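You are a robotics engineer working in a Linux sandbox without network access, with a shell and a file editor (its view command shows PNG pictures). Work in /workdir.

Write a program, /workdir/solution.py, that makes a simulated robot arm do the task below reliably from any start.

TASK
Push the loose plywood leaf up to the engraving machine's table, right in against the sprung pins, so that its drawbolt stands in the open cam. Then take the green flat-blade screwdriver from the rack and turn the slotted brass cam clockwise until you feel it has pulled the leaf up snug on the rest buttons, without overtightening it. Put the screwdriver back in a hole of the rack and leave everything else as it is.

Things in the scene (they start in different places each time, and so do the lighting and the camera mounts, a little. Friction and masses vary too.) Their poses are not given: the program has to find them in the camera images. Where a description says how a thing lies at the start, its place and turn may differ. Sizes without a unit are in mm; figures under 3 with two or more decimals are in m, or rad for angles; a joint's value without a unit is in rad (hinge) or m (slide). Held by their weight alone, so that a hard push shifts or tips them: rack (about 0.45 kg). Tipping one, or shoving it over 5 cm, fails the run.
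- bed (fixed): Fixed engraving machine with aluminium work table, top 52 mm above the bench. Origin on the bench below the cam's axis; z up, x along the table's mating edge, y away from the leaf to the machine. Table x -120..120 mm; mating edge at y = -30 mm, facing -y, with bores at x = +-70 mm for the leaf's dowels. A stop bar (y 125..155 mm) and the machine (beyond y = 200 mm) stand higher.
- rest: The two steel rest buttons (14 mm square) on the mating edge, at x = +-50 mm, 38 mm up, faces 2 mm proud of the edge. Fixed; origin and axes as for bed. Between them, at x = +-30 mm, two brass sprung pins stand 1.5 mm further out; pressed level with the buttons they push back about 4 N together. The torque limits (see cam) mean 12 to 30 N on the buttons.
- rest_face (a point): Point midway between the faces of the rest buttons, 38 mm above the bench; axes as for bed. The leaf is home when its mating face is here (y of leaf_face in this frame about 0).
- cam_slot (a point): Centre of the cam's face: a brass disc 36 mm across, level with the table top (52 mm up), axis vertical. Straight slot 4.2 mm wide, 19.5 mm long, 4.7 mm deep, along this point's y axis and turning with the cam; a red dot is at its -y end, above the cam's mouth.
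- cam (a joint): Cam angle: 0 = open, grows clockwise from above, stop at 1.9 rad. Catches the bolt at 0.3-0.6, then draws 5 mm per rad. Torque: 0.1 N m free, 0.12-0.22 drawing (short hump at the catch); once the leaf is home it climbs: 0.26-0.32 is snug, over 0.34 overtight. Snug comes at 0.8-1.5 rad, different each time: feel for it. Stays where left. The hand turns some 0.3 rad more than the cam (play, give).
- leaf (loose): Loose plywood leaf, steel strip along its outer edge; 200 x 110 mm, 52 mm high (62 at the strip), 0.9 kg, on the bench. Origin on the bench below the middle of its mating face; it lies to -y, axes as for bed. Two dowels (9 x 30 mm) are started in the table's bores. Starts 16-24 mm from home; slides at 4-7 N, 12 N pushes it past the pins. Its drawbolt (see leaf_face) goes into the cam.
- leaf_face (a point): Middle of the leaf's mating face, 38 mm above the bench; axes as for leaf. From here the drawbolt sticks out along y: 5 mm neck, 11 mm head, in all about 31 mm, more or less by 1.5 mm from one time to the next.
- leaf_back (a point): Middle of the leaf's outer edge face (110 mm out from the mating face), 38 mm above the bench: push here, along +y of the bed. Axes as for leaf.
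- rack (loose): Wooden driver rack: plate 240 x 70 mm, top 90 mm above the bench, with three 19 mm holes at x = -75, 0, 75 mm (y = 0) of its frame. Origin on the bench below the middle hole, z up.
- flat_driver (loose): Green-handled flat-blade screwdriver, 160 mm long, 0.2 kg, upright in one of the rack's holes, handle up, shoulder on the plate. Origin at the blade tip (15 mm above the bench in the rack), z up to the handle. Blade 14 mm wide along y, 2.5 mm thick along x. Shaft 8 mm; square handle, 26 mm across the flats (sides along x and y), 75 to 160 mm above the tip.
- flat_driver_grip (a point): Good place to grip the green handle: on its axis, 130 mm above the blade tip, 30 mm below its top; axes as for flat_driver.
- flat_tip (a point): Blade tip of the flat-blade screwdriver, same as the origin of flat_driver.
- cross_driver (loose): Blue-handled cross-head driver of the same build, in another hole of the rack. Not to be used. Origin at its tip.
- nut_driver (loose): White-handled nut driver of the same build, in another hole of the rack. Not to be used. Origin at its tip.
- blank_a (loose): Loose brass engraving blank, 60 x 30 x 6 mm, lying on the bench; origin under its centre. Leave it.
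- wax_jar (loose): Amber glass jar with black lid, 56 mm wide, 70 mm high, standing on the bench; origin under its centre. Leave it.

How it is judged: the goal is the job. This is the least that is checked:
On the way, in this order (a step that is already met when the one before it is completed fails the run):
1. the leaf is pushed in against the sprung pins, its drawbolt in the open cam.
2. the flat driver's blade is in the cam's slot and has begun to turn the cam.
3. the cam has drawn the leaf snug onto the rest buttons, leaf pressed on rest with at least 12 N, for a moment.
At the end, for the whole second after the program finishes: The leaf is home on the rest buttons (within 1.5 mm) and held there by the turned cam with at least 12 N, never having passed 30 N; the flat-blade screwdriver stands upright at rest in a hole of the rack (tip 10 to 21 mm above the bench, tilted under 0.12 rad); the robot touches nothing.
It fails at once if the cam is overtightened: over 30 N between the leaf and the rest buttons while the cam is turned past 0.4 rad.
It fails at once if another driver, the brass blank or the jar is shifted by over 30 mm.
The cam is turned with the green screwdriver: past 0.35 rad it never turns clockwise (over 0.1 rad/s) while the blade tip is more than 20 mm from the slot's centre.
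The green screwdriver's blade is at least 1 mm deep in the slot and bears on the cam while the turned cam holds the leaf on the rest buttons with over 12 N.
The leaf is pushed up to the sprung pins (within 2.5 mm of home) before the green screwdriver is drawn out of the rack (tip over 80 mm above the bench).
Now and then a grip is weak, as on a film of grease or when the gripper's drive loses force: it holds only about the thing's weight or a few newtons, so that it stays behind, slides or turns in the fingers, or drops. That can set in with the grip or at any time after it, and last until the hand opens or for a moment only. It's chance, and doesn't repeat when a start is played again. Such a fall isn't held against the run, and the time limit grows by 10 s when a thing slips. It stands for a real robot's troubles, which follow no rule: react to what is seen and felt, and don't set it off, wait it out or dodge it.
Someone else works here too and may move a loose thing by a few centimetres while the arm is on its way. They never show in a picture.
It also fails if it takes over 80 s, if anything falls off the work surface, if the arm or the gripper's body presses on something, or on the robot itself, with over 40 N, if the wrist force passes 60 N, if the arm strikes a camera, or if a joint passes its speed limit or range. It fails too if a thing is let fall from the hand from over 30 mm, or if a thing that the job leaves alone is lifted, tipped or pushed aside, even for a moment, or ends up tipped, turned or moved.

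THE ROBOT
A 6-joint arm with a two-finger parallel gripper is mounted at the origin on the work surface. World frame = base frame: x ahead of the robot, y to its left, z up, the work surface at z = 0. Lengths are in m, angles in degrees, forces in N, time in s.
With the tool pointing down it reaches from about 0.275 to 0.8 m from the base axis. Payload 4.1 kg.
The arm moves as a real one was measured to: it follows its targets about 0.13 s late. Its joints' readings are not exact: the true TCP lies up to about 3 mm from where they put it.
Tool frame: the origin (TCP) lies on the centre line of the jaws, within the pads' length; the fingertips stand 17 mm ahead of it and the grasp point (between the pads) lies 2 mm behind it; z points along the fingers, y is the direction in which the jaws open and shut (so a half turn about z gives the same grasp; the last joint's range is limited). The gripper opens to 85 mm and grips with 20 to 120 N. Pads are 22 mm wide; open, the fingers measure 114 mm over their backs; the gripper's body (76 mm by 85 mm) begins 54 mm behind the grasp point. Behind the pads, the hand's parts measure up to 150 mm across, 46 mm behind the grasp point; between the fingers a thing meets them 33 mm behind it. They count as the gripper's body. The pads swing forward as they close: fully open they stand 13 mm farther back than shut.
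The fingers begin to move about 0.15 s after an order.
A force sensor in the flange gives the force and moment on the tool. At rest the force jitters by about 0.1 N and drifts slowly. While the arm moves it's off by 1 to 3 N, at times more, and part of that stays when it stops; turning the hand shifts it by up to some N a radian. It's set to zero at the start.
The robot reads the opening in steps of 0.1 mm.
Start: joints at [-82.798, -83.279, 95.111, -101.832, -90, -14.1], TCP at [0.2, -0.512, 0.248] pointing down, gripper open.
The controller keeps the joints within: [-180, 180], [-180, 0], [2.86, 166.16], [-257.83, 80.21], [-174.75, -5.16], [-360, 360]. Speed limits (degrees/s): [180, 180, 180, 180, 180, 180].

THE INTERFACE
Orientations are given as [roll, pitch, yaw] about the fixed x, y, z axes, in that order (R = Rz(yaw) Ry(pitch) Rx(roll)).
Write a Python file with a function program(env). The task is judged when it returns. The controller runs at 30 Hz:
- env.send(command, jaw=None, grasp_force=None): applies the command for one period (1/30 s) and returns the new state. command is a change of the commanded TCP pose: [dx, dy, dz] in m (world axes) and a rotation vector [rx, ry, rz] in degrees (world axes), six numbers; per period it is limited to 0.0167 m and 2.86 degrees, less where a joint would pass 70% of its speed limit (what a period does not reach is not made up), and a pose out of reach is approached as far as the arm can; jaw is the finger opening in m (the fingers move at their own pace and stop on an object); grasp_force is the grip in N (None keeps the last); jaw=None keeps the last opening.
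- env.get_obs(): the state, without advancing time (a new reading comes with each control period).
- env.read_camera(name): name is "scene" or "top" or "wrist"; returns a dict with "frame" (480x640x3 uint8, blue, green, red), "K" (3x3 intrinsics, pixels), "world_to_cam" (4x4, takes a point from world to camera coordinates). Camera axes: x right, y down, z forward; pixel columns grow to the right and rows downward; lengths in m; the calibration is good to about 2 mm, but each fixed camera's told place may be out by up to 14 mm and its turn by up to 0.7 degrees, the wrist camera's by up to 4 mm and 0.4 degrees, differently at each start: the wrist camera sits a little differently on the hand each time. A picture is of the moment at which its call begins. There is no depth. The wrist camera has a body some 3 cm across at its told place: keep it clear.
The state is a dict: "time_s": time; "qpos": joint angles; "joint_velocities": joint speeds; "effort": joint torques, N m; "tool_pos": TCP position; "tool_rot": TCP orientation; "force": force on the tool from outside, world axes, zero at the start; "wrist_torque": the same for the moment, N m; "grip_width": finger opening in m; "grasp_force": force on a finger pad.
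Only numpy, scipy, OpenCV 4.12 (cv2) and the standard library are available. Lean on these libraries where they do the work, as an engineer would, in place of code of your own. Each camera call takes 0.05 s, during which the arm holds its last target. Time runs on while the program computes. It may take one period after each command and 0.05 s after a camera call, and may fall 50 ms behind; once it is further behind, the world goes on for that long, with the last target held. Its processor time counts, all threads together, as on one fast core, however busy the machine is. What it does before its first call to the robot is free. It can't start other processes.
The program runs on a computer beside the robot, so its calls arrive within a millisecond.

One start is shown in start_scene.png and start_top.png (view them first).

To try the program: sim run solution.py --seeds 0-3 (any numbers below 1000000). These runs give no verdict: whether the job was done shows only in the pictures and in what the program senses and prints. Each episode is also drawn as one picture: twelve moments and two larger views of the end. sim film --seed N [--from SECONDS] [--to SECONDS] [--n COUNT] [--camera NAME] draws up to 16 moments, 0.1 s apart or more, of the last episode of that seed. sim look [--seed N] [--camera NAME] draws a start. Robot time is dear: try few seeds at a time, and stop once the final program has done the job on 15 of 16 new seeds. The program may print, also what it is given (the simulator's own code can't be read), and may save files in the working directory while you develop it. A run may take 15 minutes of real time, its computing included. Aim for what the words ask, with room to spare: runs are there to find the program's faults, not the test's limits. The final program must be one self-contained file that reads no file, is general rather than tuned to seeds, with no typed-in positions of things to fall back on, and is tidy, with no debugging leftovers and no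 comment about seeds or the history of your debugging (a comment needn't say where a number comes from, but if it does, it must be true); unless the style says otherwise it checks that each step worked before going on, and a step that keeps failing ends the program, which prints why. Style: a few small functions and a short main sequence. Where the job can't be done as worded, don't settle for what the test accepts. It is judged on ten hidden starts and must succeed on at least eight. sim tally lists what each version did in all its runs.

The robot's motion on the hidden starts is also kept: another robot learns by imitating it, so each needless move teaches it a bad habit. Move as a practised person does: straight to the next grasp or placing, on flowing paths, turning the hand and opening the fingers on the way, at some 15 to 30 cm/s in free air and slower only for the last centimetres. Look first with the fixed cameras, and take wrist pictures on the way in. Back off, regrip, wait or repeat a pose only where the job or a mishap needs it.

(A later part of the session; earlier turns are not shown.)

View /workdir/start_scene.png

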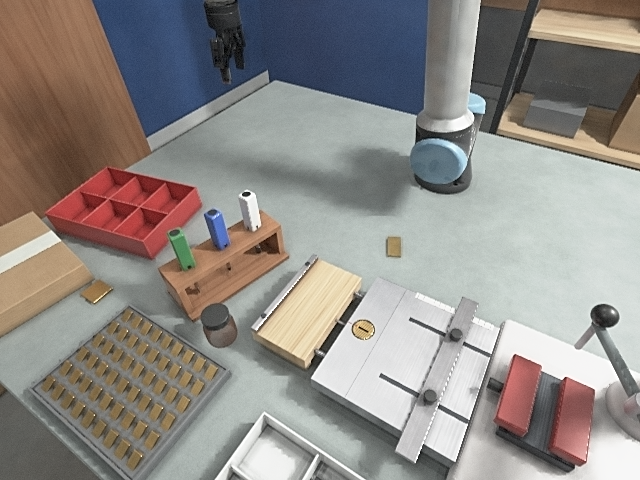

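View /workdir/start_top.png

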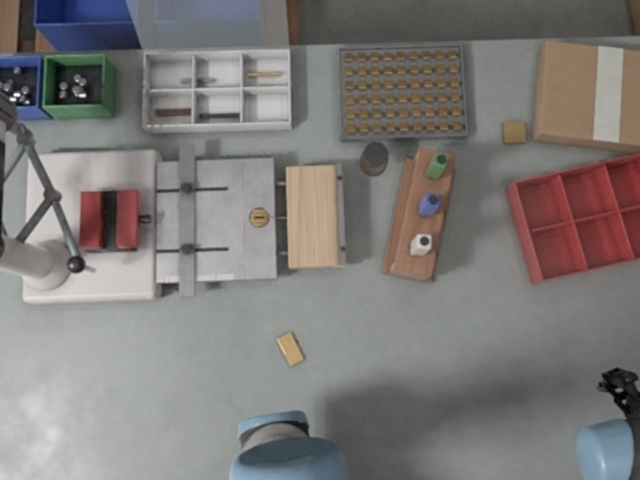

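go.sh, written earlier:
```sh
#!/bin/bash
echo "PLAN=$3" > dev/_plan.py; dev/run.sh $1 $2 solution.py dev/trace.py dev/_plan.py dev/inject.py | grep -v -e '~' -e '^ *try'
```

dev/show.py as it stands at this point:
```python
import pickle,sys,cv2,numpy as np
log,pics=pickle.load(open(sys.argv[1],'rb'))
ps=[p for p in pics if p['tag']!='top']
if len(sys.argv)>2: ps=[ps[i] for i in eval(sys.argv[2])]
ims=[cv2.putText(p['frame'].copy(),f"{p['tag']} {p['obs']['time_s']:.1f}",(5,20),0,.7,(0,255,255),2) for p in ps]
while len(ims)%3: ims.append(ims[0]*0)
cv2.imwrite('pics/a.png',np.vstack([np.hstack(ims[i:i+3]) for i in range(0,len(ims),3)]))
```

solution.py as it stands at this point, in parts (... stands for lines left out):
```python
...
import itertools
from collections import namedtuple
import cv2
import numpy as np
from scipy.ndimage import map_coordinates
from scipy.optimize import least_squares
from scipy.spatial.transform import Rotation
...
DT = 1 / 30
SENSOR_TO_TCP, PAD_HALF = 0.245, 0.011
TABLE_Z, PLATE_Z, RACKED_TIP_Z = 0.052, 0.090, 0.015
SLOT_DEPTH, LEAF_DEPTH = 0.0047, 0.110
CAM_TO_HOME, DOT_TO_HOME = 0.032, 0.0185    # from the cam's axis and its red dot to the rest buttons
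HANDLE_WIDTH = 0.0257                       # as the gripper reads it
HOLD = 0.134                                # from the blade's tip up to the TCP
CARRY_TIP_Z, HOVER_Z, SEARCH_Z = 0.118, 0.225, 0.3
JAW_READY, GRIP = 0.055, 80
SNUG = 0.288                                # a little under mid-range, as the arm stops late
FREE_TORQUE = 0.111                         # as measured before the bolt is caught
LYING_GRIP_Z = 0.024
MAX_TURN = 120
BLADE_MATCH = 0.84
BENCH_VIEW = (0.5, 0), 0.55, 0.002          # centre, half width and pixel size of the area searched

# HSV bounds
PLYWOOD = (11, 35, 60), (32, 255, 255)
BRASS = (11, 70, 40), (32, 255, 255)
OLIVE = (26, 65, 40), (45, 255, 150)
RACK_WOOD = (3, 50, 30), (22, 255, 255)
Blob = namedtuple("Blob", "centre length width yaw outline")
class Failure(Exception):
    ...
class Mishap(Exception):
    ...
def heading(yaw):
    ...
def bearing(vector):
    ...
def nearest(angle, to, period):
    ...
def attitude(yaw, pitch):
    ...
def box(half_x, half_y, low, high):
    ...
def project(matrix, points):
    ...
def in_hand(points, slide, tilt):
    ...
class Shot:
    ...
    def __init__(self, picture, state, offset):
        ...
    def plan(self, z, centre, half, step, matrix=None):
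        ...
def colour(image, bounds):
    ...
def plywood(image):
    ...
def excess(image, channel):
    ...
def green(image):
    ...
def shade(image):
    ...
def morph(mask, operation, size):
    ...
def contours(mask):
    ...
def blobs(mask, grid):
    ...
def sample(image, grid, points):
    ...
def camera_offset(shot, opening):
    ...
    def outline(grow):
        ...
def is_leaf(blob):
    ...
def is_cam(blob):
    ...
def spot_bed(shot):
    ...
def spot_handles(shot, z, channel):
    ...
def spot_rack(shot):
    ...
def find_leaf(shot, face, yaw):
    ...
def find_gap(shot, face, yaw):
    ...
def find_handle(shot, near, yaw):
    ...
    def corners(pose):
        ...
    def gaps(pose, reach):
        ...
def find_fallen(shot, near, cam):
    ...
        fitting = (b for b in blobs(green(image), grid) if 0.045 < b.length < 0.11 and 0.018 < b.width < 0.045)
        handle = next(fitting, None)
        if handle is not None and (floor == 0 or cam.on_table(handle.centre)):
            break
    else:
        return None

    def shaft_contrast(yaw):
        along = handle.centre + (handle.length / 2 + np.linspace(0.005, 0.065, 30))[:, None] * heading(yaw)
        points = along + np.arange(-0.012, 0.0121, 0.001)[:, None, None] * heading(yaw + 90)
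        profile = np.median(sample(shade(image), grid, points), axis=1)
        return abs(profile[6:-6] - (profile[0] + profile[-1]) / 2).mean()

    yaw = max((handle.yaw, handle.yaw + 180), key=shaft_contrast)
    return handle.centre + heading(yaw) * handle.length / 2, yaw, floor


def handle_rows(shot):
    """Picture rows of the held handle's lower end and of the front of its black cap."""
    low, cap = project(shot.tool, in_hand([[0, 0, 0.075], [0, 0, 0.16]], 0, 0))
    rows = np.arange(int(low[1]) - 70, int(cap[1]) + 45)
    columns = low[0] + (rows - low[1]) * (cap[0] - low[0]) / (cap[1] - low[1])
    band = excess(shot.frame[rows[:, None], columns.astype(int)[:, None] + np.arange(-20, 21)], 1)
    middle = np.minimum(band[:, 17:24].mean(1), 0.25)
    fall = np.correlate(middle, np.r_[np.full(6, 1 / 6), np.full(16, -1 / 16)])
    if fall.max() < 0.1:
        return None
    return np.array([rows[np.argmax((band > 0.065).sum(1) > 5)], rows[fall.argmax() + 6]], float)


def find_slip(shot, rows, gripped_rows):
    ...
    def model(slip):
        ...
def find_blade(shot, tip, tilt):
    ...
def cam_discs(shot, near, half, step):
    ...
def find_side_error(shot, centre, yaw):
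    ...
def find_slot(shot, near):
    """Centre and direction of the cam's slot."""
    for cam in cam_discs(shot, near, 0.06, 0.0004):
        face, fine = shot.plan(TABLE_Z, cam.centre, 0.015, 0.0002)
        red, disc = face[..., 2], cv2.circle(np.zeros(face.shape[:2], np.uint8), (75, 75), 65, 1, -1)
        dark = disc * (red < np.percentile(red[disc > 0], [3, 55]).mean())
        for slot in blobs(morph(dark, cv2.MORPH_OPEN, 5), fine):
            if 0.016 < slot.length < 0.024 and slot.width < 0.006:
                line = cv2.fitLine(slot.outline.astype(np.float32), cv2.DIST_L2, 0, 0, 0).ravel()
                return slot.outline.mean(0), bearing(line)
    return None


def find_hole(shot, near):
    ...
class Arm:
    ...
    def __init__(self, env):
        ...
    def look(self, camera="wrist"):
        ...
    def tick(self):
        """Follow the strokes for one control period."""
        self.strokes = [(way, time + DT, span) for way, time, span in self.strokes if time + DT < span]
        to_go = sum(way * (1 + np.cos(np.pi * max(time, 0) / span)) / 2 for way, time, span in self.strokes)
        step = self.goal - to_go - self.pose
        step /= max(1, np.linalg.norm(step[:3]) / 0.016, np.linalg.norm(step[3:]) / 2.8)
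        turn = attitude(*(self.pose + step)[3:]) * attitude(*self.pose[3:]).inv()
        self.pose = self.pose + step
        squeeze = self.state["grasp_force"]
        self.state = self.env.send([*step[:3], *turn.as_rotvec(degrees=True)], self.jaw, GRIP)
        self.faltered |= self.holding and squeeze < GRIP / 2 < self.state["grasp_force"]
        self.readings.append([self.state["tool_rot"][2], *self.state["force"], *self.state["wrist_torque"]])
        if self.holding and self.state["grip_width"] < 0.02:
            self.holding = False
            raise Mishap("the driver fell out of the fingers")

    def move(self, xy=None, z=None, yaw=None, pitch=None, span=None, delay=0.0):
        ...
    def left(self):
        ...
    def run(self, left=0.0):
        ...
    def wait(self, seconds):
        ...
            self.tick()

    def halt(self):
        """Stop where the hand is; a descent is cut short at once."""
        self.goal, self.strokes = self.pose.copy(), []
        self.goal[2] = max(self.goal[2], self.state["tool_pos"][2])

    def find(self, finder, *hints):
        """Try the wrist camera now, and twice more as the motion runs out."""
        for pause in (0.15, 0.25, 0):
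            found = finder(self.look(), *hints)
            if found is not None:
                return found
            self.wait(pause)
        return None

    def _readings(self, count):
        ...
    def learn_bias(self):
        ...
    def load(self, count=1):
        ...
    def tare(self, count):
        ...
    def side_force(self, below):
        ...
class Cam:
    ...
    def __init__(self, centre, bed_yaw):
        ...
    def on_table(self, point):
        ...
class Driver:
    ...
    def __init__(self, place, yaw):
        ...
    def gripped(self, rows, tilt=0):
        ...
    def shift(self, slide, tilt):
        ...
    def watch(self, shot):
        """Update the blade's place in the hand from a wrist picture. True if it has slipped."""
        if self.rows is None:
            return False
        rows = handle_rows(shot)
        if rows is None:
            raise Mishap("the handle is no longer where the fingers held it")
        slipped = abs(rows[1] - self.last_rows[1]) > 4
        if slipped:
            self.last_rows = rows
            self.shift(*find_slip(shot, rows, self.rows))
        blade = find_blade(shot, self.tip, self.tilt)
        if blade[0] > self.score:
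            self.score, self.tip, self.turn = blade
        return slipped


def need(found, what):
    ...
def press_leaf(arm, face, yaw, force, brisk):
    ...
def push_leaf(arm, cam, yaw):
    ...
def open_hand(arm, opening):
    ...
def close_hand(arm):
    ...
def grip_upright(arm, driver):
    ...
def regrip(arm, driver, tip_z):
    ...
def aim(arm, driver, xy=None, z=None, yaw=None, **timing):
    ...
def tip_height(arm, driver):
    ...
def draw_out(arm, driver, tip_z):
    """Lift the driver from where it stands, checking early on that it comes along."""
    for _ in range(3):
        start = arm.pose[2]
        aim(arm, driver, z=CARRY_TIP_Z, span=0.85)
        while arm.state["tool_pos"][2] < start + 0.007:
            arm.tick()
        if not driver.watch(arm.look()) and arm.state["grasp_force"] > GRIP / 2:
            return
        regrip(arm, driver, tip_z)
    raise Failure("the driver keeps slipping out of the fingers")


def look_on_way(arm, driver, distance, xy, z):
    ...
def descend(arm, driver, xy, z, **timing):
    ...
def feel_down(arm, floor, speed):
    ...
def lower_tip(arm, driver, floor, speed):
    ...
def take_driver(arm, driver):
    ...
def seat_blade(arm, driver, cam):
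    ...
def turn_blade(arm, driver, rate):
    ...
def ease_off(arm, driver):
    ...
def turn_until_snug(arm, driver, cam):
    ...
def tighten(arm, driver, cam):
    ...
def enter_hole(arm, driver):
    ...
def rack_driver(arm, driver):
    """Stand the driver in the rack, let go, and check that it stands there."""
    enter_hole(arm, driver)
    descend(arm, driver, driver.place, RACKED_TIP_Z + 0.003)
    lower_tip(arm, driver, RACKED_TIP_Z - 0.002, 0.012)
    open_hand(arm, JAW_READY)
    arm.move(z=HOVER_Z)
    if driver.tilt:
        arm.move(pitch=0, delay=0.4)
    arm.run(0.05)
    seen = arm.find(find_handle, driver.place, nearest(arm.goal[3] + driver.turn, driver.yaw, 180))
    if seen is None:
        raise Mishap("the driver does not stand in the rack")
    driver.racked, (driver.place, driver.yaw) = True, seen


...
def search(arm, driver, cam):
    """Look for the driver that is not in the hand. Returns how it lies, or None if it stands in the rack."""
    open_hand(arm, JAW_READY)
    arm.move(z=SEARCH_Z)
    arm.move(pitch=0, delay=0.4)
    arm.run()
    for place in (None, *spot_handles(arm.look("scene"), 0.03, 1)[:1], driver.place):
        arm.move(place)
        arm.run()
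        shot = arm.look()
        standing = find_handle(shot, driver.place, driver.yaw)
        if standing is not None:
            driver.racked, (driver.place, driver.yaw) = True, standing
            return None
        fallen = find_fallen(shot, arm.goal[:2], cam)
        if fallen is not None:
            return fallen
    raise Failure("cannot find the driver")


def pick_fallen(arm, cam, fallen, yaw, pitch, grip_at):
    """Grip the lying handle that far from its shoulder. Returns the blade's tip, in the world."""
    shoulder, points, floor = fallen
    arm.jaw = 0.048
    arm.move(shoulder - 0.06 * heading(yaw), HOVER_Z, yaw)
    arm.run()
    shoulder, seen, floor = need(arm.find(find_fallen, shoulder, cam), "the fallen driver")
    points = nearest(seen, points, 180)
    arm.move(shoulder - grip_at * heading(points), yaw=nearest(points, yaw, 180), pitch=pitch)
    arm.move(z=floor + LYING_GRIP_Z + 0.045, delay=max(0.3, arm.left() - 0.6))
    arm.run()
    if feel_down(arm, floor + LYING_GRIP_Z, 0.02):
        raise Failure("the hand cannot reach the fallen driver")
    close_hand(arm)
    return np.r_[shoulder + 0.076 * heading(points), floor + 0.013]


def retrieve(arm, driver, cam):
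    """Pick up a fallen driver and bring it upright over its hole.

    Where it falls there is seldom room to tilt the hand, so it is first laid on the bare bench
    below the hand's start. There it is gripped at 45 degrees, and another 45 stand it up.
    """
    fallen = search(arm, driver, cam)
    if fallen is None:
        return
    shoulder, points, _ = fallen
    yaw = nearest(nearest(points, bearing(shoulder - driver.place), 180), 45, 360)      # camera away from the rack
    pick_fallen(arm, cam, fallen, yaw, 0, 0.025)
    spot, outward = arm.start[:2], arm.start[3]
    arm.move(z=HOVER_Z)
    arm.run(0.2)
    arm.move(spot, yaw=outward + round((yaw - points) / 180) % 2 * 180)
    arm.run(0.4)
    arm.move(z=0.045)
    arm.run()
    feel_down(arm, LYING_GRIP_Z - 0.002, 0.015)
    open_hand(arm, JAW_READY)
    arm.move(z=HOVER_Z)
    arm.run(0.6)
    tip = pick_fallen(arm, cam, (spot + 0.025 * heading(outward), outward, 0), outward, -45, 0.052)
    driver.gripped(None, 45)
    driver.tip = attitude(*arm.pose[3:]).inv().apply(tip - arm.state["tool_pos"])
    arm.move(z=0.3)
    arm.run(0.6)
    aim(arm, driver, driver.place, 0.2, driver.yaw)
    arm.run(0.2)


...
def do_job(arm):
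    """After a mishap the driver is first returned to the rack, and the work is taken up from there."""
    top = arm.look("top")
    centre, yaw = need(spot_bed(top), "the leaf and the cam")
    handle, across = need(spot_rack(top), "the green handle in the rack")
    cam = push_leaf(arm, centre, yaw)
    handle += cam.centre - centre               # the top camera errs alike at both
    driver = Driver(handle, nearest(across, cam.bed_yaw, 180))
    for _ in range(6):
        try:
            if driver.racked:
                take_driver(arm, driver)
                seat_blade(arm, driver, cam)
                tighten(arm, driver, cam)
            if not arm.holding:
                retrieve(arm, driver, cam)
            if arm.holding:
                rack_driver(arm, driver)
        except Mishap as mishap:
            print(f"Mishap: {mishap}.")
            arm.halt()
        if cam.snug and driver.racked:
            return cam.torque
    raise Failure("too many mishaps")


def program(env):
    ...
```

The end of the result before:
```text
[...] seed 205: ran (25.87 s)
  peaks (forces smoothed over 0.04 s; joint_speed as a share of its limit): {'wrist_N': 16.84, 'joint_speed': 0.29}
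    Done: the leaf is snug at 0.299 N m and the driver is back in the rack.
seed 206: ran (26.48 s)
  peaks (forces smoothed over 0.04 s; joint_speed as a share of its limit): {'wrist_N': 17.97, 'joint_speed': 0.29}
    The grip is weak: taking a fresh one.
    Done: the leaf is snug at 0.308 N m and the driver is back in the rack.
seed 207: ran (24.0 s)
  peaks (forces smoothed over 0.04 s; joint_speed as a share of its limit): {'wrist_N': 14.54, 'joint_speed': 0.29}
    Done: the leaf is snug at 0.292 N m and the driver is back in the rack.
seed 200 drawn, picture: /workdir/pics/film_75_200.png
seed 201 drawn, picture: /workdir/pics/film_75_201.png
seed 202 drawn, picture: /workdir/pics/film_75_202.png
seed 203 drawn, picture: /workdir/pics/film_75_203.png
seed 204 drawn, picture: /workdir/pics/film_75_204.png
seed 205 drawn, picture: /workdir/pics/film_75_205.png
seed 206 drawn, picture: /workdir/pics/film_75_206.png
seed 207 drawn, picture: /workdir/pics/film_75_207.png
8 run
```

```bash
cd /workdir; python3 - <<'E'
import pickle,numpy as np,glob
log=pickle.load(open(f'data/i_112.pkl','rb'))[0]; k=next(i for i,l in enumerate(log) if l['grasp_force']>10 and l['grip_width']>.02)
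print([(round(l['time_s'],1),round(l['grasp_force']),round(l['grip_width']*1e3,1),round(l['tool_pos'][2]*1e3)) for l in log[k+40::14]])
for f in sorted(glob.glob('data/[abhi]_*.pkl')):
    log=pickle.load(open(f,'rb'))[0]
    w=[(round(l['time_s'],1),round(l['grasp_force'])) for l in log if .024<l['grip_width']<.0275 and 3<l['grasp_force']<55]
    if len(w)>2: print(f,len(w),w[0],w[len(w)//2],w[-1])
E
```

View /workdir/pics/film_75_206.png

```text
[(11.2, 0, 35.7, 154), (11.8, 36, 25.6, 151), (12.3, 35, 25.6, 217), (12.8, 35, 25.6, 252), (13.2, 35, 25.6, 252), (13.7, 35, 25.6, 252), (14.2, 35, 25.6, 252), (14.6, 35, 25.6, 248), (15.1, 35, 25.6, 215), (15.7, 35, 25.6, 188), (16.1, 35, 25.6, 185), (16.6, 35, 25.6, 181), (17.1, 34, 25.6, 182), (17.5, 34, 25.6, 182), (18.0, 34, 25.6, 182), (18.4, 34, 25.6, 182), (18.9, 34, 25.6, 182), (19.4, 35, 25.6, 182), (19.9, 35, 25.6, 182), (20.3, 35, 25.6, 182), (20.8, 35, 25.6, 182), (21.3, 35, 25.6, 216), (21.8, 35, 25.6, 251), (22.2, 35, 25.6, 252), (22.7, 35, 25.6, 252), (23.2, 35, 25.6, 252), (23.7, 35, 25.6, 252), (24.2, 35, 25.6, 230), (24.7, 35, 25.6, 223), (25.1, 35, 25.6, 212), (25.6, 35, 25.6, 154), (26.1, 0, 27.1, 149), (26.5, 0, 55.1, 164)]
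data/h_102.pkl 3 (12.3, 25) (12.4, 16) (12.4, 14)
data/h_103.pkl 10 (13.2, 26) (13.3, 18) (13.5, 17)
data/i_112.pkl 426 (10.1, 27) (18.8, 34) (26.0, 35)
data/i_113.pkl 3 (8.9, 22) (8.9, 16) (8.9, 14)
```

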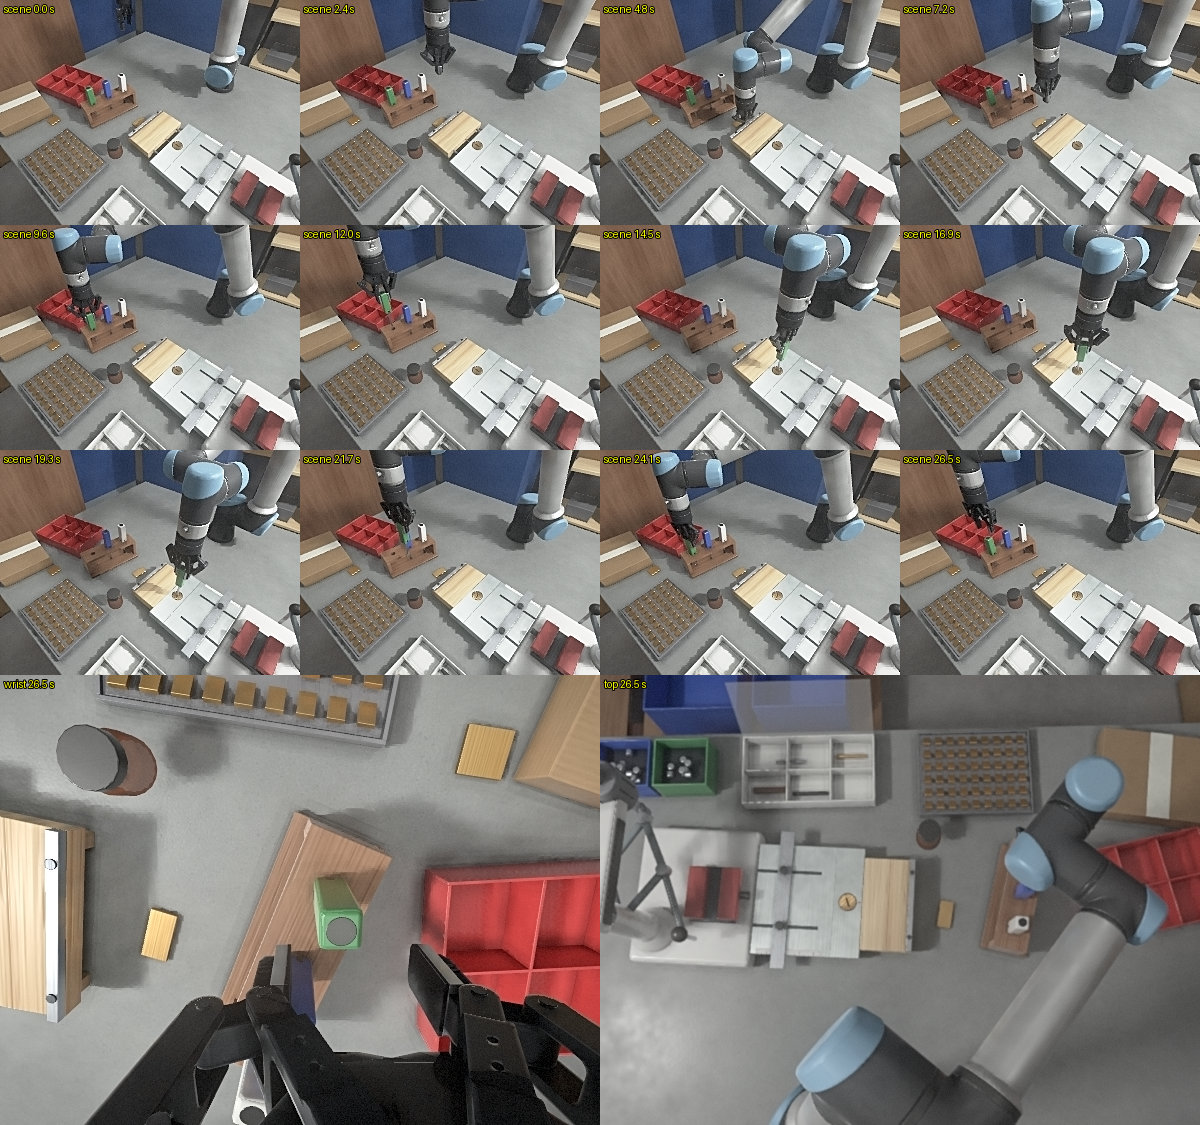

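```bash
cd /workdir; python3 - <<'E'
exec(open('dev/ed.py').read())
sub('''comes along."""
    for _ in range(3):''','''comes along."""
    for _ in range(5):''')
save()
E
dev/go.sh 25-26 j "[('t>1.5',12,.03),('t>7.5 and y<0 and z>.24',12,.03)]" | sed 's/np.float[36][24]//g; s/array//g' | grep -v -e find_blade -e find_handle -e find_hole; grep Done data/out_j.txt
```

```text
seed 25: stopped at 64.20 s: the force at the wrist passed 60 N (64.2 s)
  peaks (forces smoothed over 0.04 s; joint_speed as a share of its limit): {'wrist_N': 67.5, 'joint_speed': 0.7}
    INJECT t>1.5 12 0.03
      find_gap 0.0009000000000000223
    inject at 10.4667
      find_slip [ 0.2042 -3.3773]
      find_slot None
      find_slot (([0.4732, 0.103 ]), (87.46852))
    Mishap: the driver fell out of the fingers.
    Mishap: the fingers did not close on the handle's flats.
    Mishap: the fingers did not close on the handle's flats.
    Mishap: the fingers did not close on the handle's flats.
    Mishap: the fingers did not close on the handle's flats.
seed 26: ran (25.05 s)
  peaks (forces smoothed over 0.04 s; joint_speed as a share of its limit): {'wrist_N': 42.52, 'joint_speed': 0.33}
    INJECT t>7.5 and y<0 and z>.24 12 0.03
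      find_gap 0.0009000000000000223
      find_slot None
      find_slot (([0.5462, 0.0686]), (-87.96598))
      find_side_error 0.00038381166830581473
      lower_tip (True, (0.0474))
      turn_until_snug (True, 67, (0.289))
    inject at 17.5333
      find_slip [0.0402 6.1769]
    Mishap: the driver fell out of the fingers.
    Stopped: the hand cannot reach the fallen driver.
2 run
```

```bash
cd /workdir; sim film --seed 25 --from 10 --to 40 --n 12; python3 dev/show.py data/j_26.pkl "[8,9]+list(range(-7,0))"
```

View /workdir/pics/a.png

```text
picture: /workdir/pics/part_1_25.png
```

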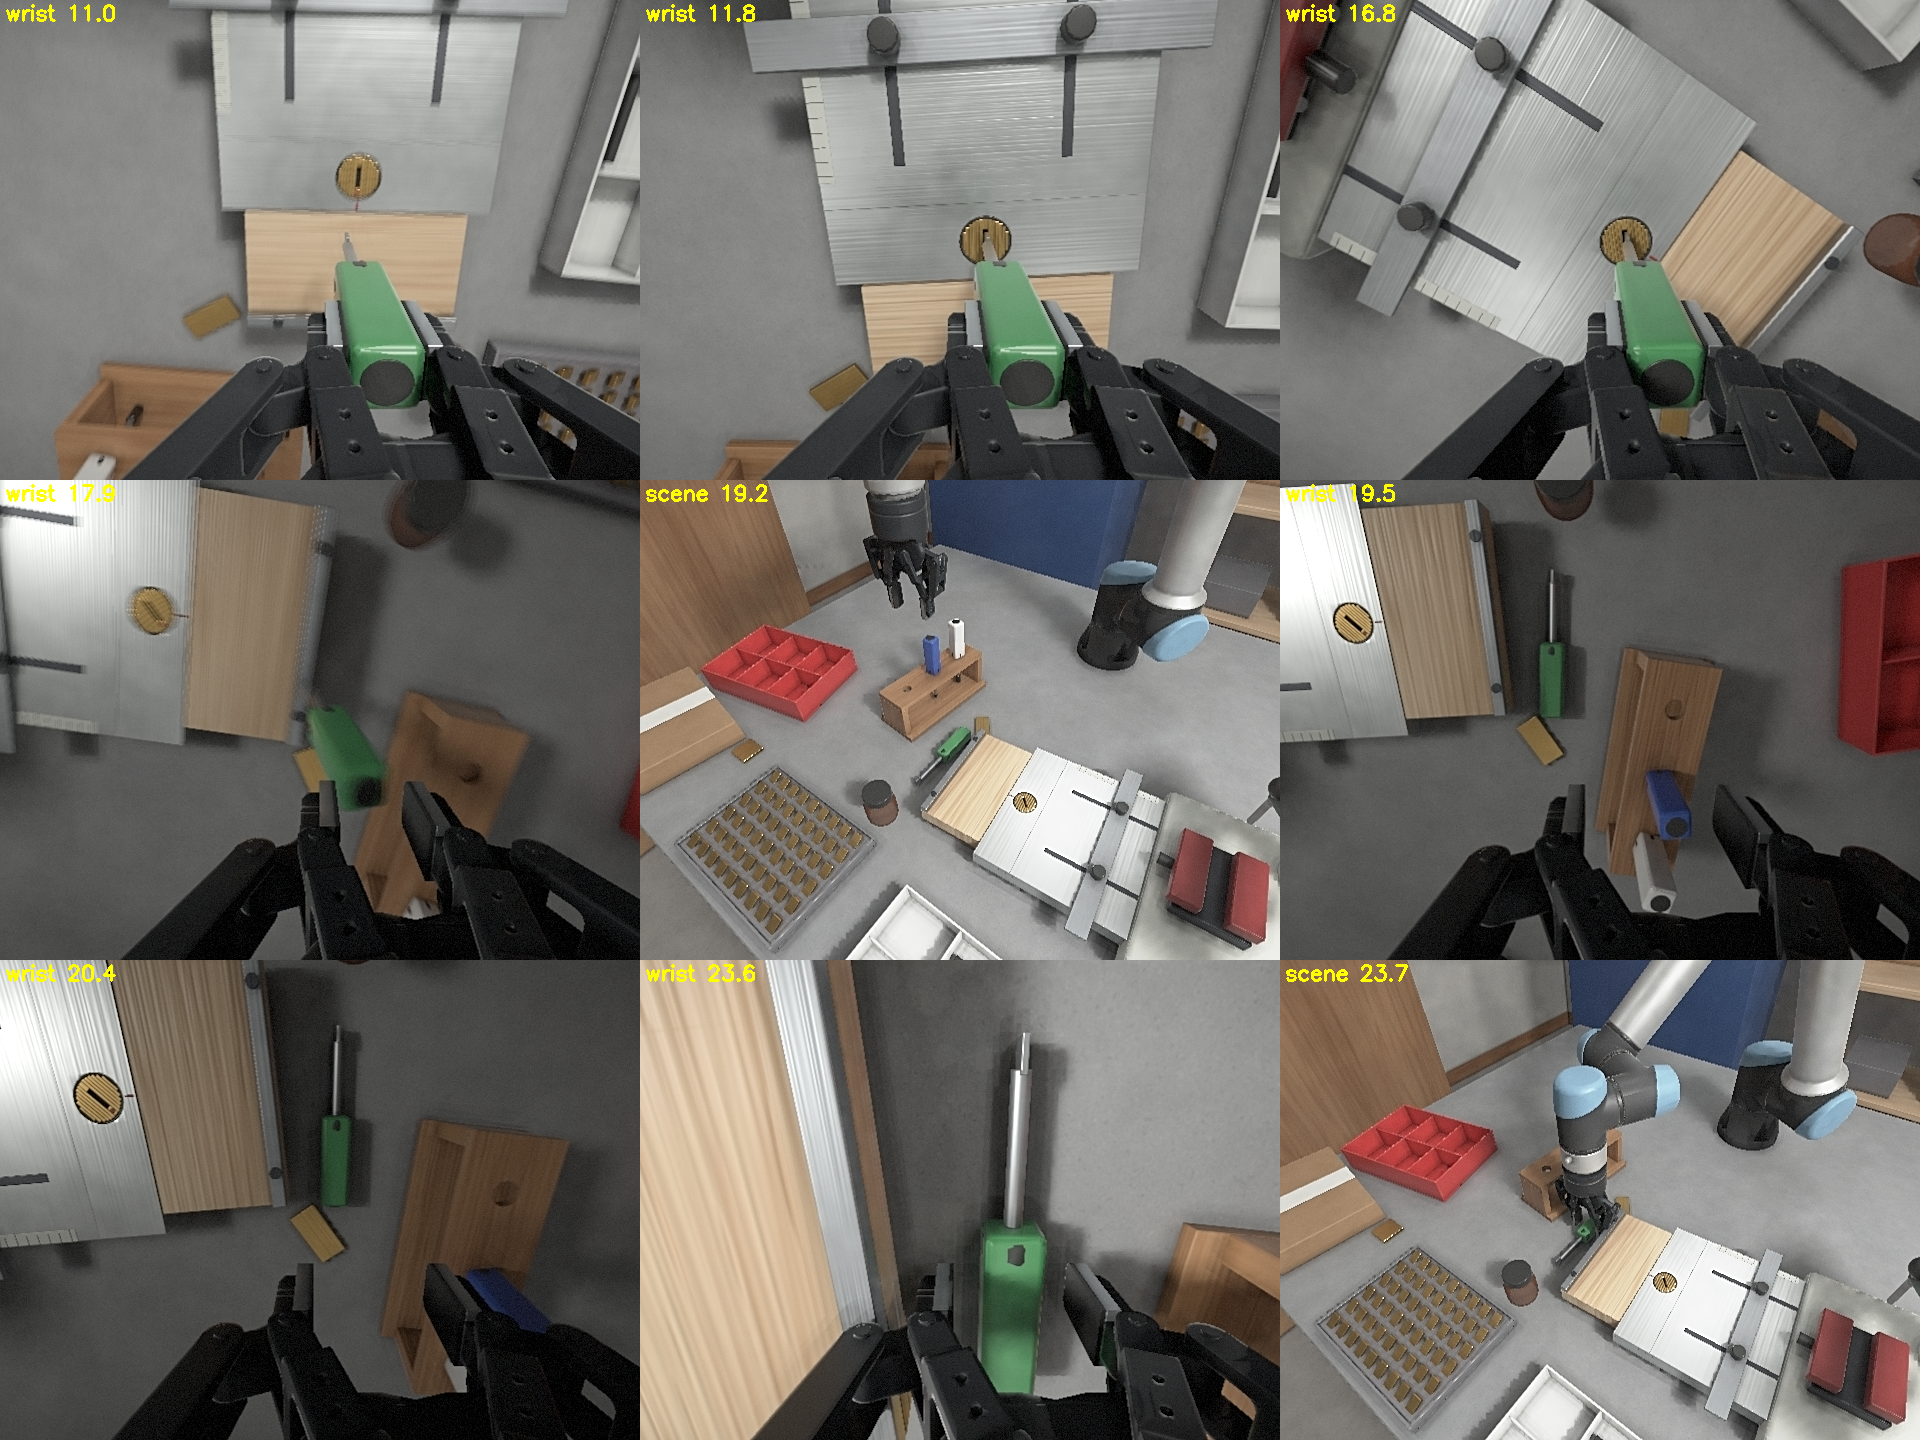

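View /workdir/pics/part_1_25.png

```bash
cd /workdir; sed 's/            if 0.016 < slot.length/            print("slot",slot.length,slot.width)\n&/' solution.py > dev/sol2.py; python3 - <<'E'
import sys;sys.path.insert(0,'dev')
from sol2 import *
import pickle
np.set_printoptions(precision=4,suppress=True,linewidth=200)
log,pics=pickle.load(open('data/j_26.pkl','rb'))
for l in log[-8:]: print(l['tool_pos'],l['force'].round(1),l['wrist_torque'].round(2))
off=camera_offset(Shot(pics[0],pics[0]['obs'],np.zeros(3)),.0854)
for i in (8,9):
    S=Shot(pics[i],pics[i]['obs'],off); print(i,pics[i]['obs']['tool_pos'],[(b.length,b.width) for b in cam_discs(S,np.array([.546,.068]),.06,.0004)],find_slot(S,np.array([.546,.068])))
E
```

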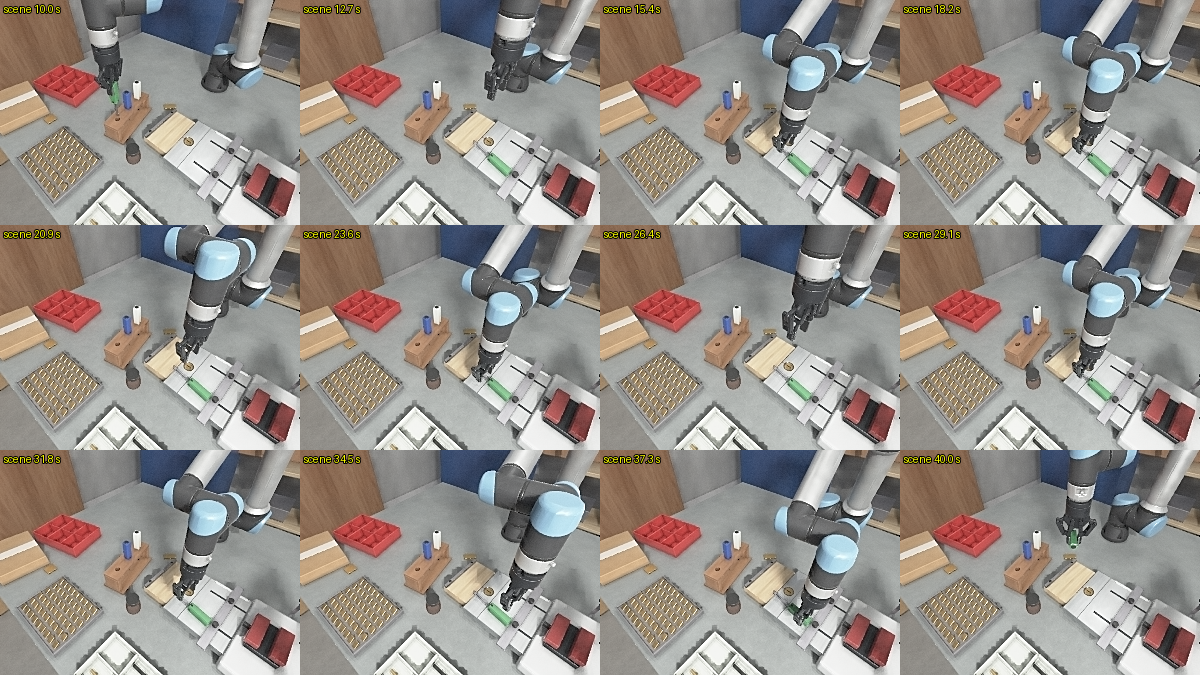

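```text
[ 0.5074 -0.1255  0.038 ] [-0.2  0.3 -0.1] [ 0.01  0.   -0.04]
[ 0.5074 -0.1255  0.0373] [ 0.4  0.3 -0.3] [ 0.    0.01 -0.01]
[ 0.5074 -0.1255  0.0367] [ 0.3  1.6 -0.4] [ 0.01 -0.   -0.05]
[ 0.5074 -0.1255  0.036 ] [-0.3  0.6  0. ] [ 0.    0.01 -0.04]
[ 0.5074 -0.1255  0.0353] [-0.7  0.4 -0.1] [ 0.01  0.01 -0.03]
[ 0.5074 -0.1255  0.0346] [0.2 0.4 0.1] [ 0.    0.   -0.02]
[ 0.5074 -0.1255  0.034 ] [-0.5  1.4  0.7] [ 0.15  0.04 -0.05]
[ 0.5075 -0.1255  0.0334] [-2.8  2.9 11.7] [0.94 0.8  0.12]
slot 0.015243812561035157 0.0035971240997314455
8 [0.5347 0.0157 0.2449] [(np.float64(0.03755812683105469), np.float64(0.035611798095703126))] None
slot 0.016641558837890626 0.0038128902435302734
9 [0.5369 0.0259 0.2434] [(np.float64(0.03749300231933594), np.float64(0.036418359375))] (array([0.5462, 0.0686]), np.float32(-87.623276))
```

```bash
cd /workdir; python3 - <<'E'
exec(open('dev/ed.py').read())
sub("if 0.016 < slot.length < 0.024","if 0.012 < slot.length < 0.024")
sub("return slot.outline.mean(0), bearing(line)","return cam.centre, bearing(line)")
sub('"""Centre and direction of the cam\'s slot."""','"""Centre of the cam and direction of its slot."""')
sub("np.linalg.norm(step[:3]) / 0.016","np.linalg.norm(step[:3]) / 0.0125")
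sub('''        if rows is None:
            raise Mishap("the handle is no longer where the fingers held it")
        slipped = abs(rows[1] - self.last_rows[1]) > 4
        if slipped:
            self.last_rows = rows
            self.shift(*find_slip(shot, rows, self.rows))
''','''        slipped = rows is None or abs(rows[1] - self.last_rows[1]) > 4
        if slipped:
            slip = None if rows is None else find_slip(shot, rows, self.rows)
            if slip is None or abs(slip[0]) > MAX_SLIDE:
                raise Mishap("the handle is no longer between the pads")
            self.last_rows = rows
            self.shift(*slip)
''')
sub("MAX_TURN = 120","MAX_TURN, MAX_SLIDE = 120, 0.042")
sub('''    def find(self, finder''','''    def resync(self):
        """At rest, take the measured pose for the commanded one, in case the controller clipped a command."""
        self.wait(0.3)
        _, pitch, yaw = self.state["tool_rot"]
        self.pose = np.r_[self.state["tool_pos"], nearest(yaw, self.pose[3], 360), pitch]
        self.goal = self.pose.copy()

    def find(self, finder''')
sub('''    arm.move(pitch=0, delay=0.4)
    arm.run()
    for place''','''    arm.move(pitch=0, delay=0.4)
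    arm.run()
    arm.resync()
    for place''')
sub('''    arm.move(z=floor + LYING_GRIP_Z + 0.045, delay=max(0.3, arm.left() - 0.6))
    arm.run()
    if feel_down(arm, floor + LYING_GRIP_Z, 0.02):
''','''    arm.move(z=floor + LYING_GRIP_Z + (0.015 if pitch else 0.04), delay=max(0.3, arm.left() - 0.6))
    arm.run()
    feel_down(arm, floor + LYING_GRIP_Z, 0.013)
    if arm.state["tool_pos"][2] > floor + LYING_GRIP_Z + 0.014:
''')
sub("arm.jaw = 0.048","arm.jaw = HANDLE_WIDTH + 0.014")
sub("    arm.move(z=0.045)\n","    arm.move(z=LYING_GRIP_Z + 0.018)\n")
save()
E
dev/go.sh 25-26 j "[('t>1.5',12,.03),('t>7.5 and y<0 and z>.24',12,.03)]" | sed 's/np.float[36][24]//g; s/array//g' | grep -v -e find_blade -e find_handle -e find_hole; grep Done data/out_j.txt
```

```text
seed 25: ran (65.65 s)
  peaks (forces smoothed over 0.04 s; joint_speed as a share of its limit): {'wrist_N': 22.33, 'joint_speed': 0.51}
    INJECT t>1.5 12 0.03
      find_gap 0.0009000000000000223
    inject at 10.4667
      find_slip [ 0.2042 -3.3773]
    Mishap: the handle is no longer between the pads.
    Mishap: the driver fell out of the fingers.
    Mishap: the fingers did not close on the handle's flats.
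    Mishap: the fingers did not close on the handle's flats.
      lower_tip (False, (0.0852))
      lower_tip (False, (0.0132))
      find_slip [ 0.0085 -0.116 ]
    The grip is weak: taking a fresh one.
      find_slip [0.0221 0.1173]
    Mishap: the blade is crosswise in the hand.
    Stopped: too many mishaps.
seed 26: ran (25.8 s)
  peaks (forces smoothed over 0.04 s; joint_speed as a share of its limit): {'wrist_N': 15.9, 'joint_speed': 0.46}
    INJECT t>7.5 and y<0 and z>.24 12 0.03
      find_gap 0.0009000000000000223
      find_slot (([0.5463, 0.0688]), (-88.193535))
      find_side_error 0.0007275544690212125
      lower_tip (True, (0.0474))
      turn_until_snug (True, 67, (0.288))
    inject at 17.4833
      find_slip [0.0409 6.4234]
    Mishap: the driver fell out of the fingers.
    Stopped: the hand cannot reach the fallen driver.
2 run
```

```bash
cd /workdir; python3 - <<'E'
import pickle,numpy as np,cv2
np.set_printoptions(precision=3,suppress=True,linewidth=200)
log,pics=pickle.load(open('data/j_25.pkl','rb'))
ps=[p for p in pics if p['tag']=='wrist' and 11<p['obs']['time_s']<36][:6]
for l in log[330:1000:22]: print(round(l['time_s'],1),l['tool_pos'],l['tool_rot'].round(),round(l['grip_width'],4),round(l['grasp_force']))
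log,pics=pickle.load(open('data/j_26.pkl','rb')); ps+=pics[-4:-2]+pics[-1:]
for l in log[-3:]: print(l['tool_pos'],l['force'].round(1))
ims=[cv2.putText(p['frame'].copy(),f"{p['obs']['time_s']:.1f}",(5,20),0,.7,(0,255,255),2) for p in ps]
cv2.imwrite('pics/a.png',np.vstack([np.hstack(ims[i:i+3]) for i in (0,3,6)]))
E
```

View /workdir/pics/a.png

```text
11.5 [0.483 0.078 0.245] [180.  -0.  89.] 0.0308 0
12.2 [0.483 0.078 0.3  ] [180.   0.  89.] 0.0551 0
13.1 [0.488 0.086 0.294] [180.   0.  89.] 0.0404 0
13.8 [0.537 0.164 0.225] [-180.    0.   80.] 0.0397 0
14.6 [0.53  0.113 0.159] [180.  -0.  80.] 0.0397 0
15.3 [0.53  0.113 0.111] [180.  -0.  80.] 0.0397 0
16.0 [0.53  0.113 0.101] [180.  -0.  80.] 0.0397 0
16.8 [0.53  0.113 0.092] [180.  -0.  80.] 0.0397 0
17.5 [0.53  0.113 0.082] [-180.   -0.   80.] 0.0397 0
18.2 [0.53  0.113 0.076] [-180.   -0.   80.] 0.0289 0
19.0 [0.53  0.113 0.076] [-180.    0.   80.] 0.04 0
19.7 [0.531 0.113 0.216] [180.  -0.  80.] 0.0551 0
20.5 [0.53  0.113 0.3  ] [180.  -0.  80.] 0.0551 0
21.3 [0.535 0.141 0.259] [180.  -0.  80.] 0.0397 0
22.1 [0.532 0.125 0.221] [180.  -0.  80.] 0.0397 0
22.8 [0.53  0.113 0.116] [-180.    0.   80.] 0.0397 0
23.5 [0.53  0.113 0.106] [-180.    0.   80.] 0.0397 0
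24.2 [0.53  0.113 0.097] [-180.    0.   80.] 0.0397 0
25.0 [0.53  0.113 0.087] [180.   0.  80.] 0.0397 0
25.7 [0.53  0.113 0.078] [-180.    0.   80.] 0.0397 0
26.4 [0.53  0.113 0.076] [180.   0.  80.] 0.0041 80
27.2 [0.53  0.113 0.115] [-180.    0.   80.] 0.0551 0
27.9 [0.53  0.113 0.292] [180.  -0.  80.] 0.0551 0
28.8 [0.53  0.112 0.299] [180.  -0.  80.] 0.0551 0
29.5 [0.523 0.081 0.225] [-180.    0.   80.] 0.0397 0
30.3 [0.538 0.163 0.152] [-180.    0.   80.] 0.0397 0
31.0 [0.538 0.163 0.111] [-180.    0.   80.] 0.0397 0
31.7 [0.538 0.163 0.101] [-180.    0.   80.] 0.0397 0
32.5 [0.538 0.163 0.092] [180.   0.  80.] 0.0397 0
33.2 [0.538 0.163 0.082] [180.   0.  80.] 0.0397 0
33.9 [0.538 0.163 0.076] [180.  -0.  80.] 0.0246 63
[ 0.501 -0.181  0.043] [-0.   2.1  1.1]
[ 0.501 -0.181  0.043] [-0.4  2.4  2.7]
[ 0.501 -0.181  0.042] [-0.5  2.3  5.6]
```

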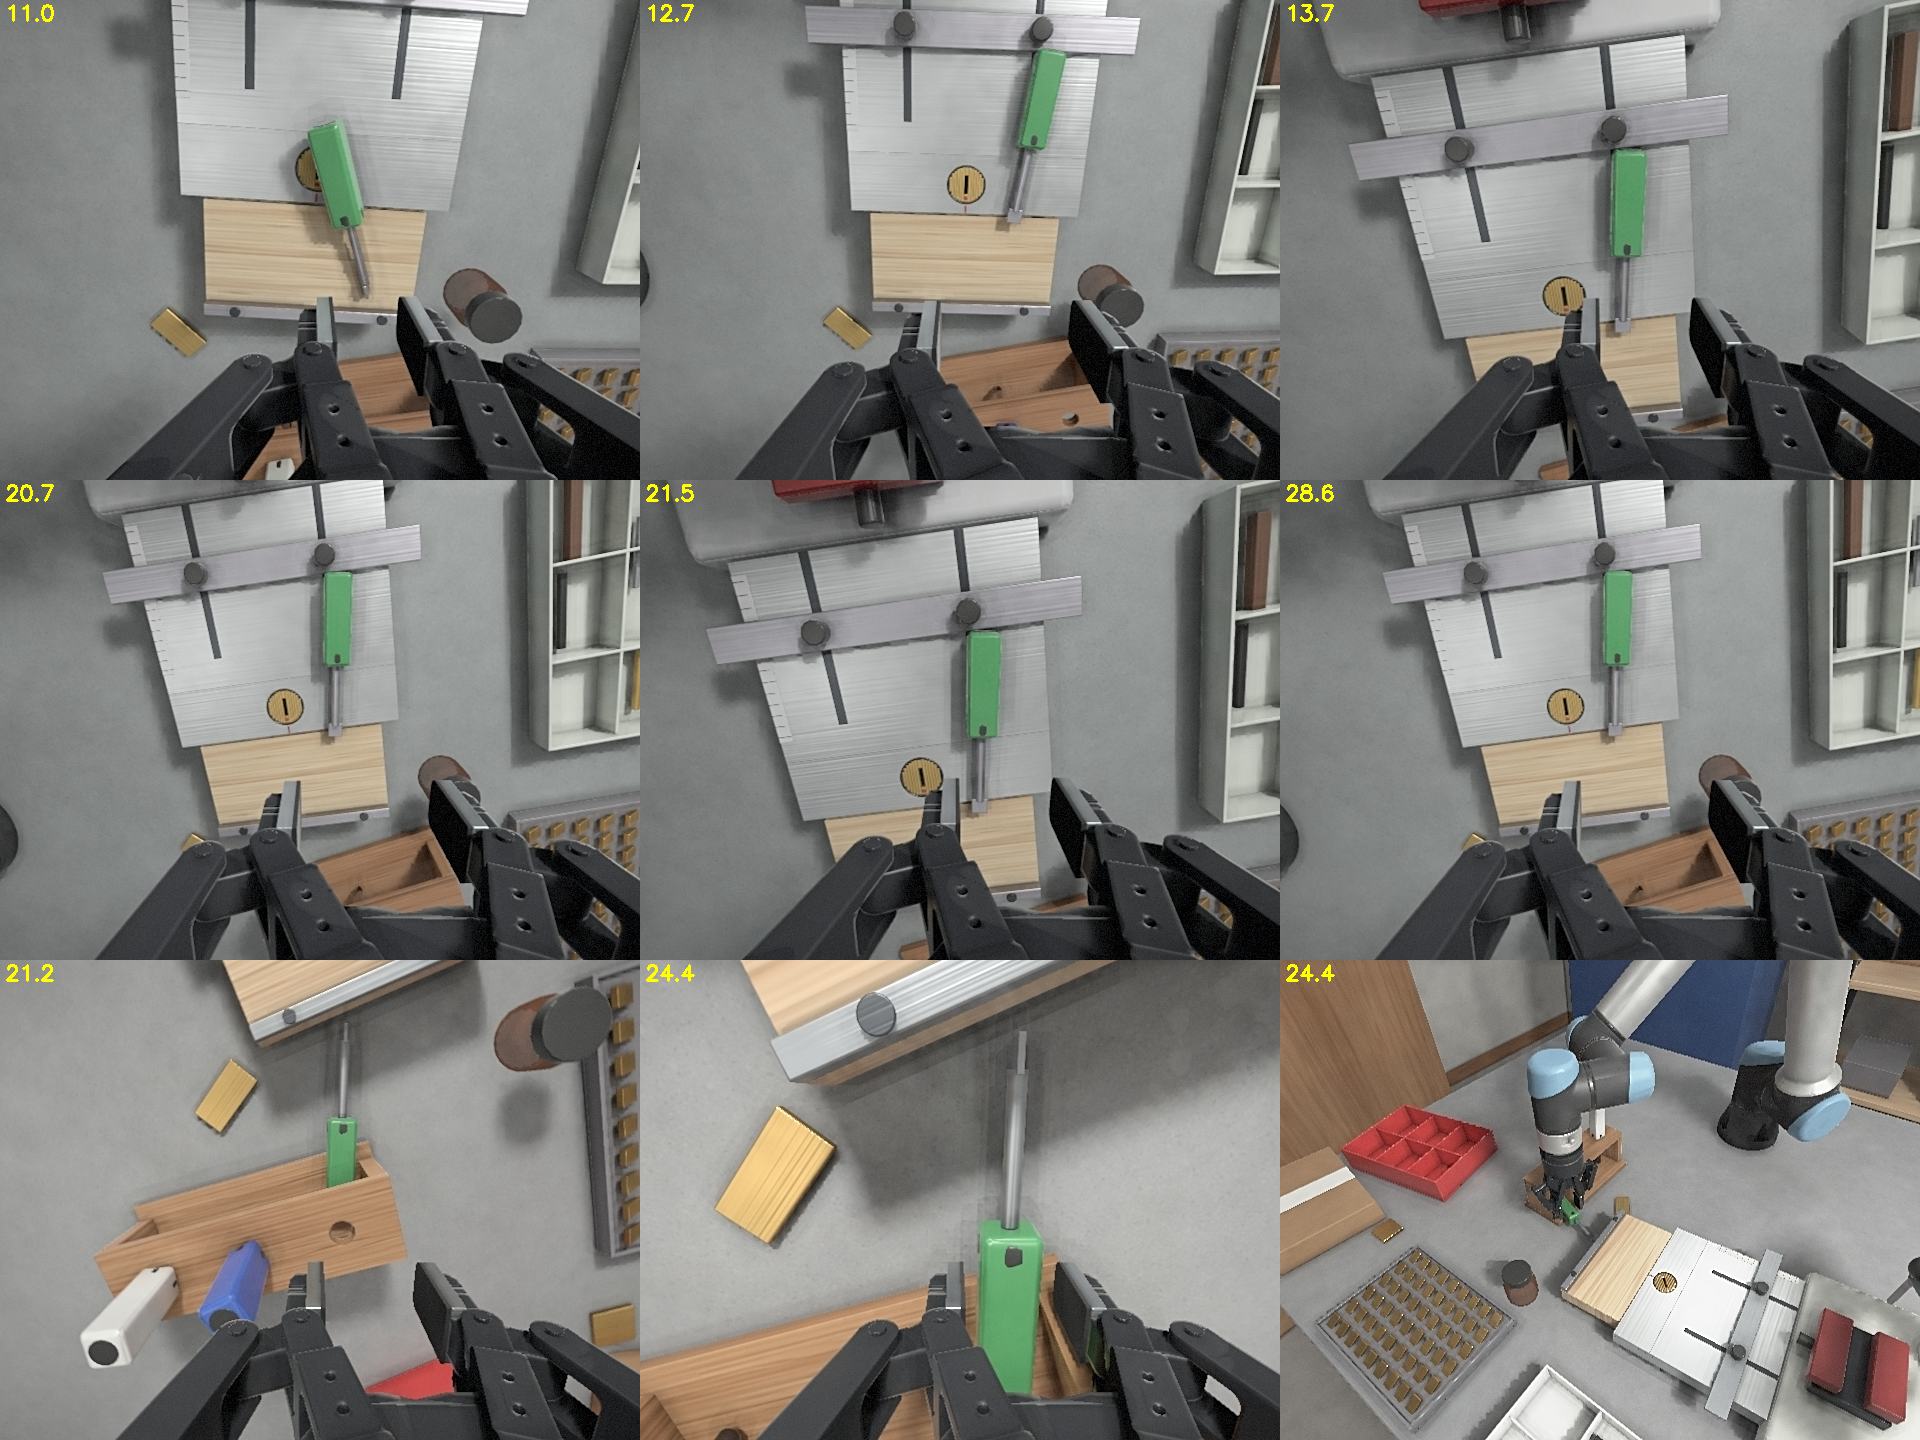

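```bash
cd /workdir; python3 - <<'E'
exec(open('dev/ed.py').read())
between("    def shaft_contrast","def handle_rows",'''    def greenness(yaw):
        """Least at the shoulder, which bears a black mark."""
        along = handle.centre + (handle.length / 2 - np.linspace(0.004, 0.014, 11))[:, None] * heading(yaw)
        points = along + np.linspace(-0.007, 0.007, 15)[:, None, None] * heading(yaw + 90)
        return np.percentile(sample(excess(image, 1), grid, points), 12)

    yaw = min((handle.yaw, handle.yaw + 180), key=greenness)
    return handle.centre + heading(yaw) * handle.length / 2, yaw, floor


''')
sub('''def pick_fallen(arm, cam, fallen, yaw, pitch, grip_at):
    """Grip the lying handle that far from its shoulder. Returns the blade's tip, in the world."""
    shoulder, points, floor = fallen
''','''def pick_fallen(arm, cam, shoulder, yaw, pitch, grip_at):
    """Grip the lying handle that far from its shoulder. Returns the blade's tip and where it points."""
''')
sub('''    shoulder, seen, floor = need(arm.find(find_fallen, shoulder, cam), "the fallen driver")
    points = nearest(seen, points, 180)
''','''    shoulder, points, floor = need(arm.find(find_fallen, shoulder, cam), "the fallen driver")
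''')
sub("floor + 0.013]","floor + 0.013], points")
sub("    pick_fallen(arm, cam, fallen, yaw, 0, 0.025)","    _, points = pick_fallen(arm, cam, shoulder, yaw, 0, 0.025)")
sub("tip = pick_fallen(arm, cam, (spot + 0.025 * heading(outward), outward, 0), outward, -45, 0.052)","tip, _ = pick_fallen(arm, cam, spot + 0.025 * heading(outward), outward, -45, 0.052)")
sub("    for _ in range(6):\n        try:","    for _ in range(8):\n        try:")
save()
E
python3 - <<'E'
import sys;sys.path.insert(0,'.')
from solution import *
import pickle
for f in 'd_14 d_15 d_17 g_23 g_24 j_25 j_26'.split():
    log,pics=pickle.load(open(f'data/{f}.pkl','rb')); off=camera_offset(Shot(pics[0],pics[0]['obs'],np.zeros(3)),.0854)
    cam=Cam(*spot_bed(Shot(pics[1],pics[1]['obs'],0*off))); o=[]
    for p in pics[7:]:
        if p['tag']=='wrist' and p['obs']['grip_width']>.037 and p['obs']['tool_pos'][2]>.19:
            r=find_fallen(Shot(p,p['obs'],off),p['obs']['tool_pos'][:2],cam)
            if r: o.append((round(p['obs']['time_s']),round(r[1])%360,r[2]))
    print(f,o)
E
```

```text
d_14 [(21, 292, 0), (23, 292, 0), (37, 291, 0)]
d_15 [(13, 267, 0), (14, 266, 0), (27, 291, 0)]
d_17 [(13, 223, 0)]
g_23 [(13, 302, 0.052), (14, 302, 0.052), (30, 291, 0)]
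g_24 [(20, 88, 0.052), (22, 88, 0.052), (34, 291, 0)]
j_25 [(13, 260, 0.052), (14, 260, 0.052), (21, 260, 0.052), (22, 260, 0.052), (29, 260, 0.052), (29, 260, 0.052), (45, 291, 0)]
j_26 [(20, 75, 0), (21, 73, 0)]
```

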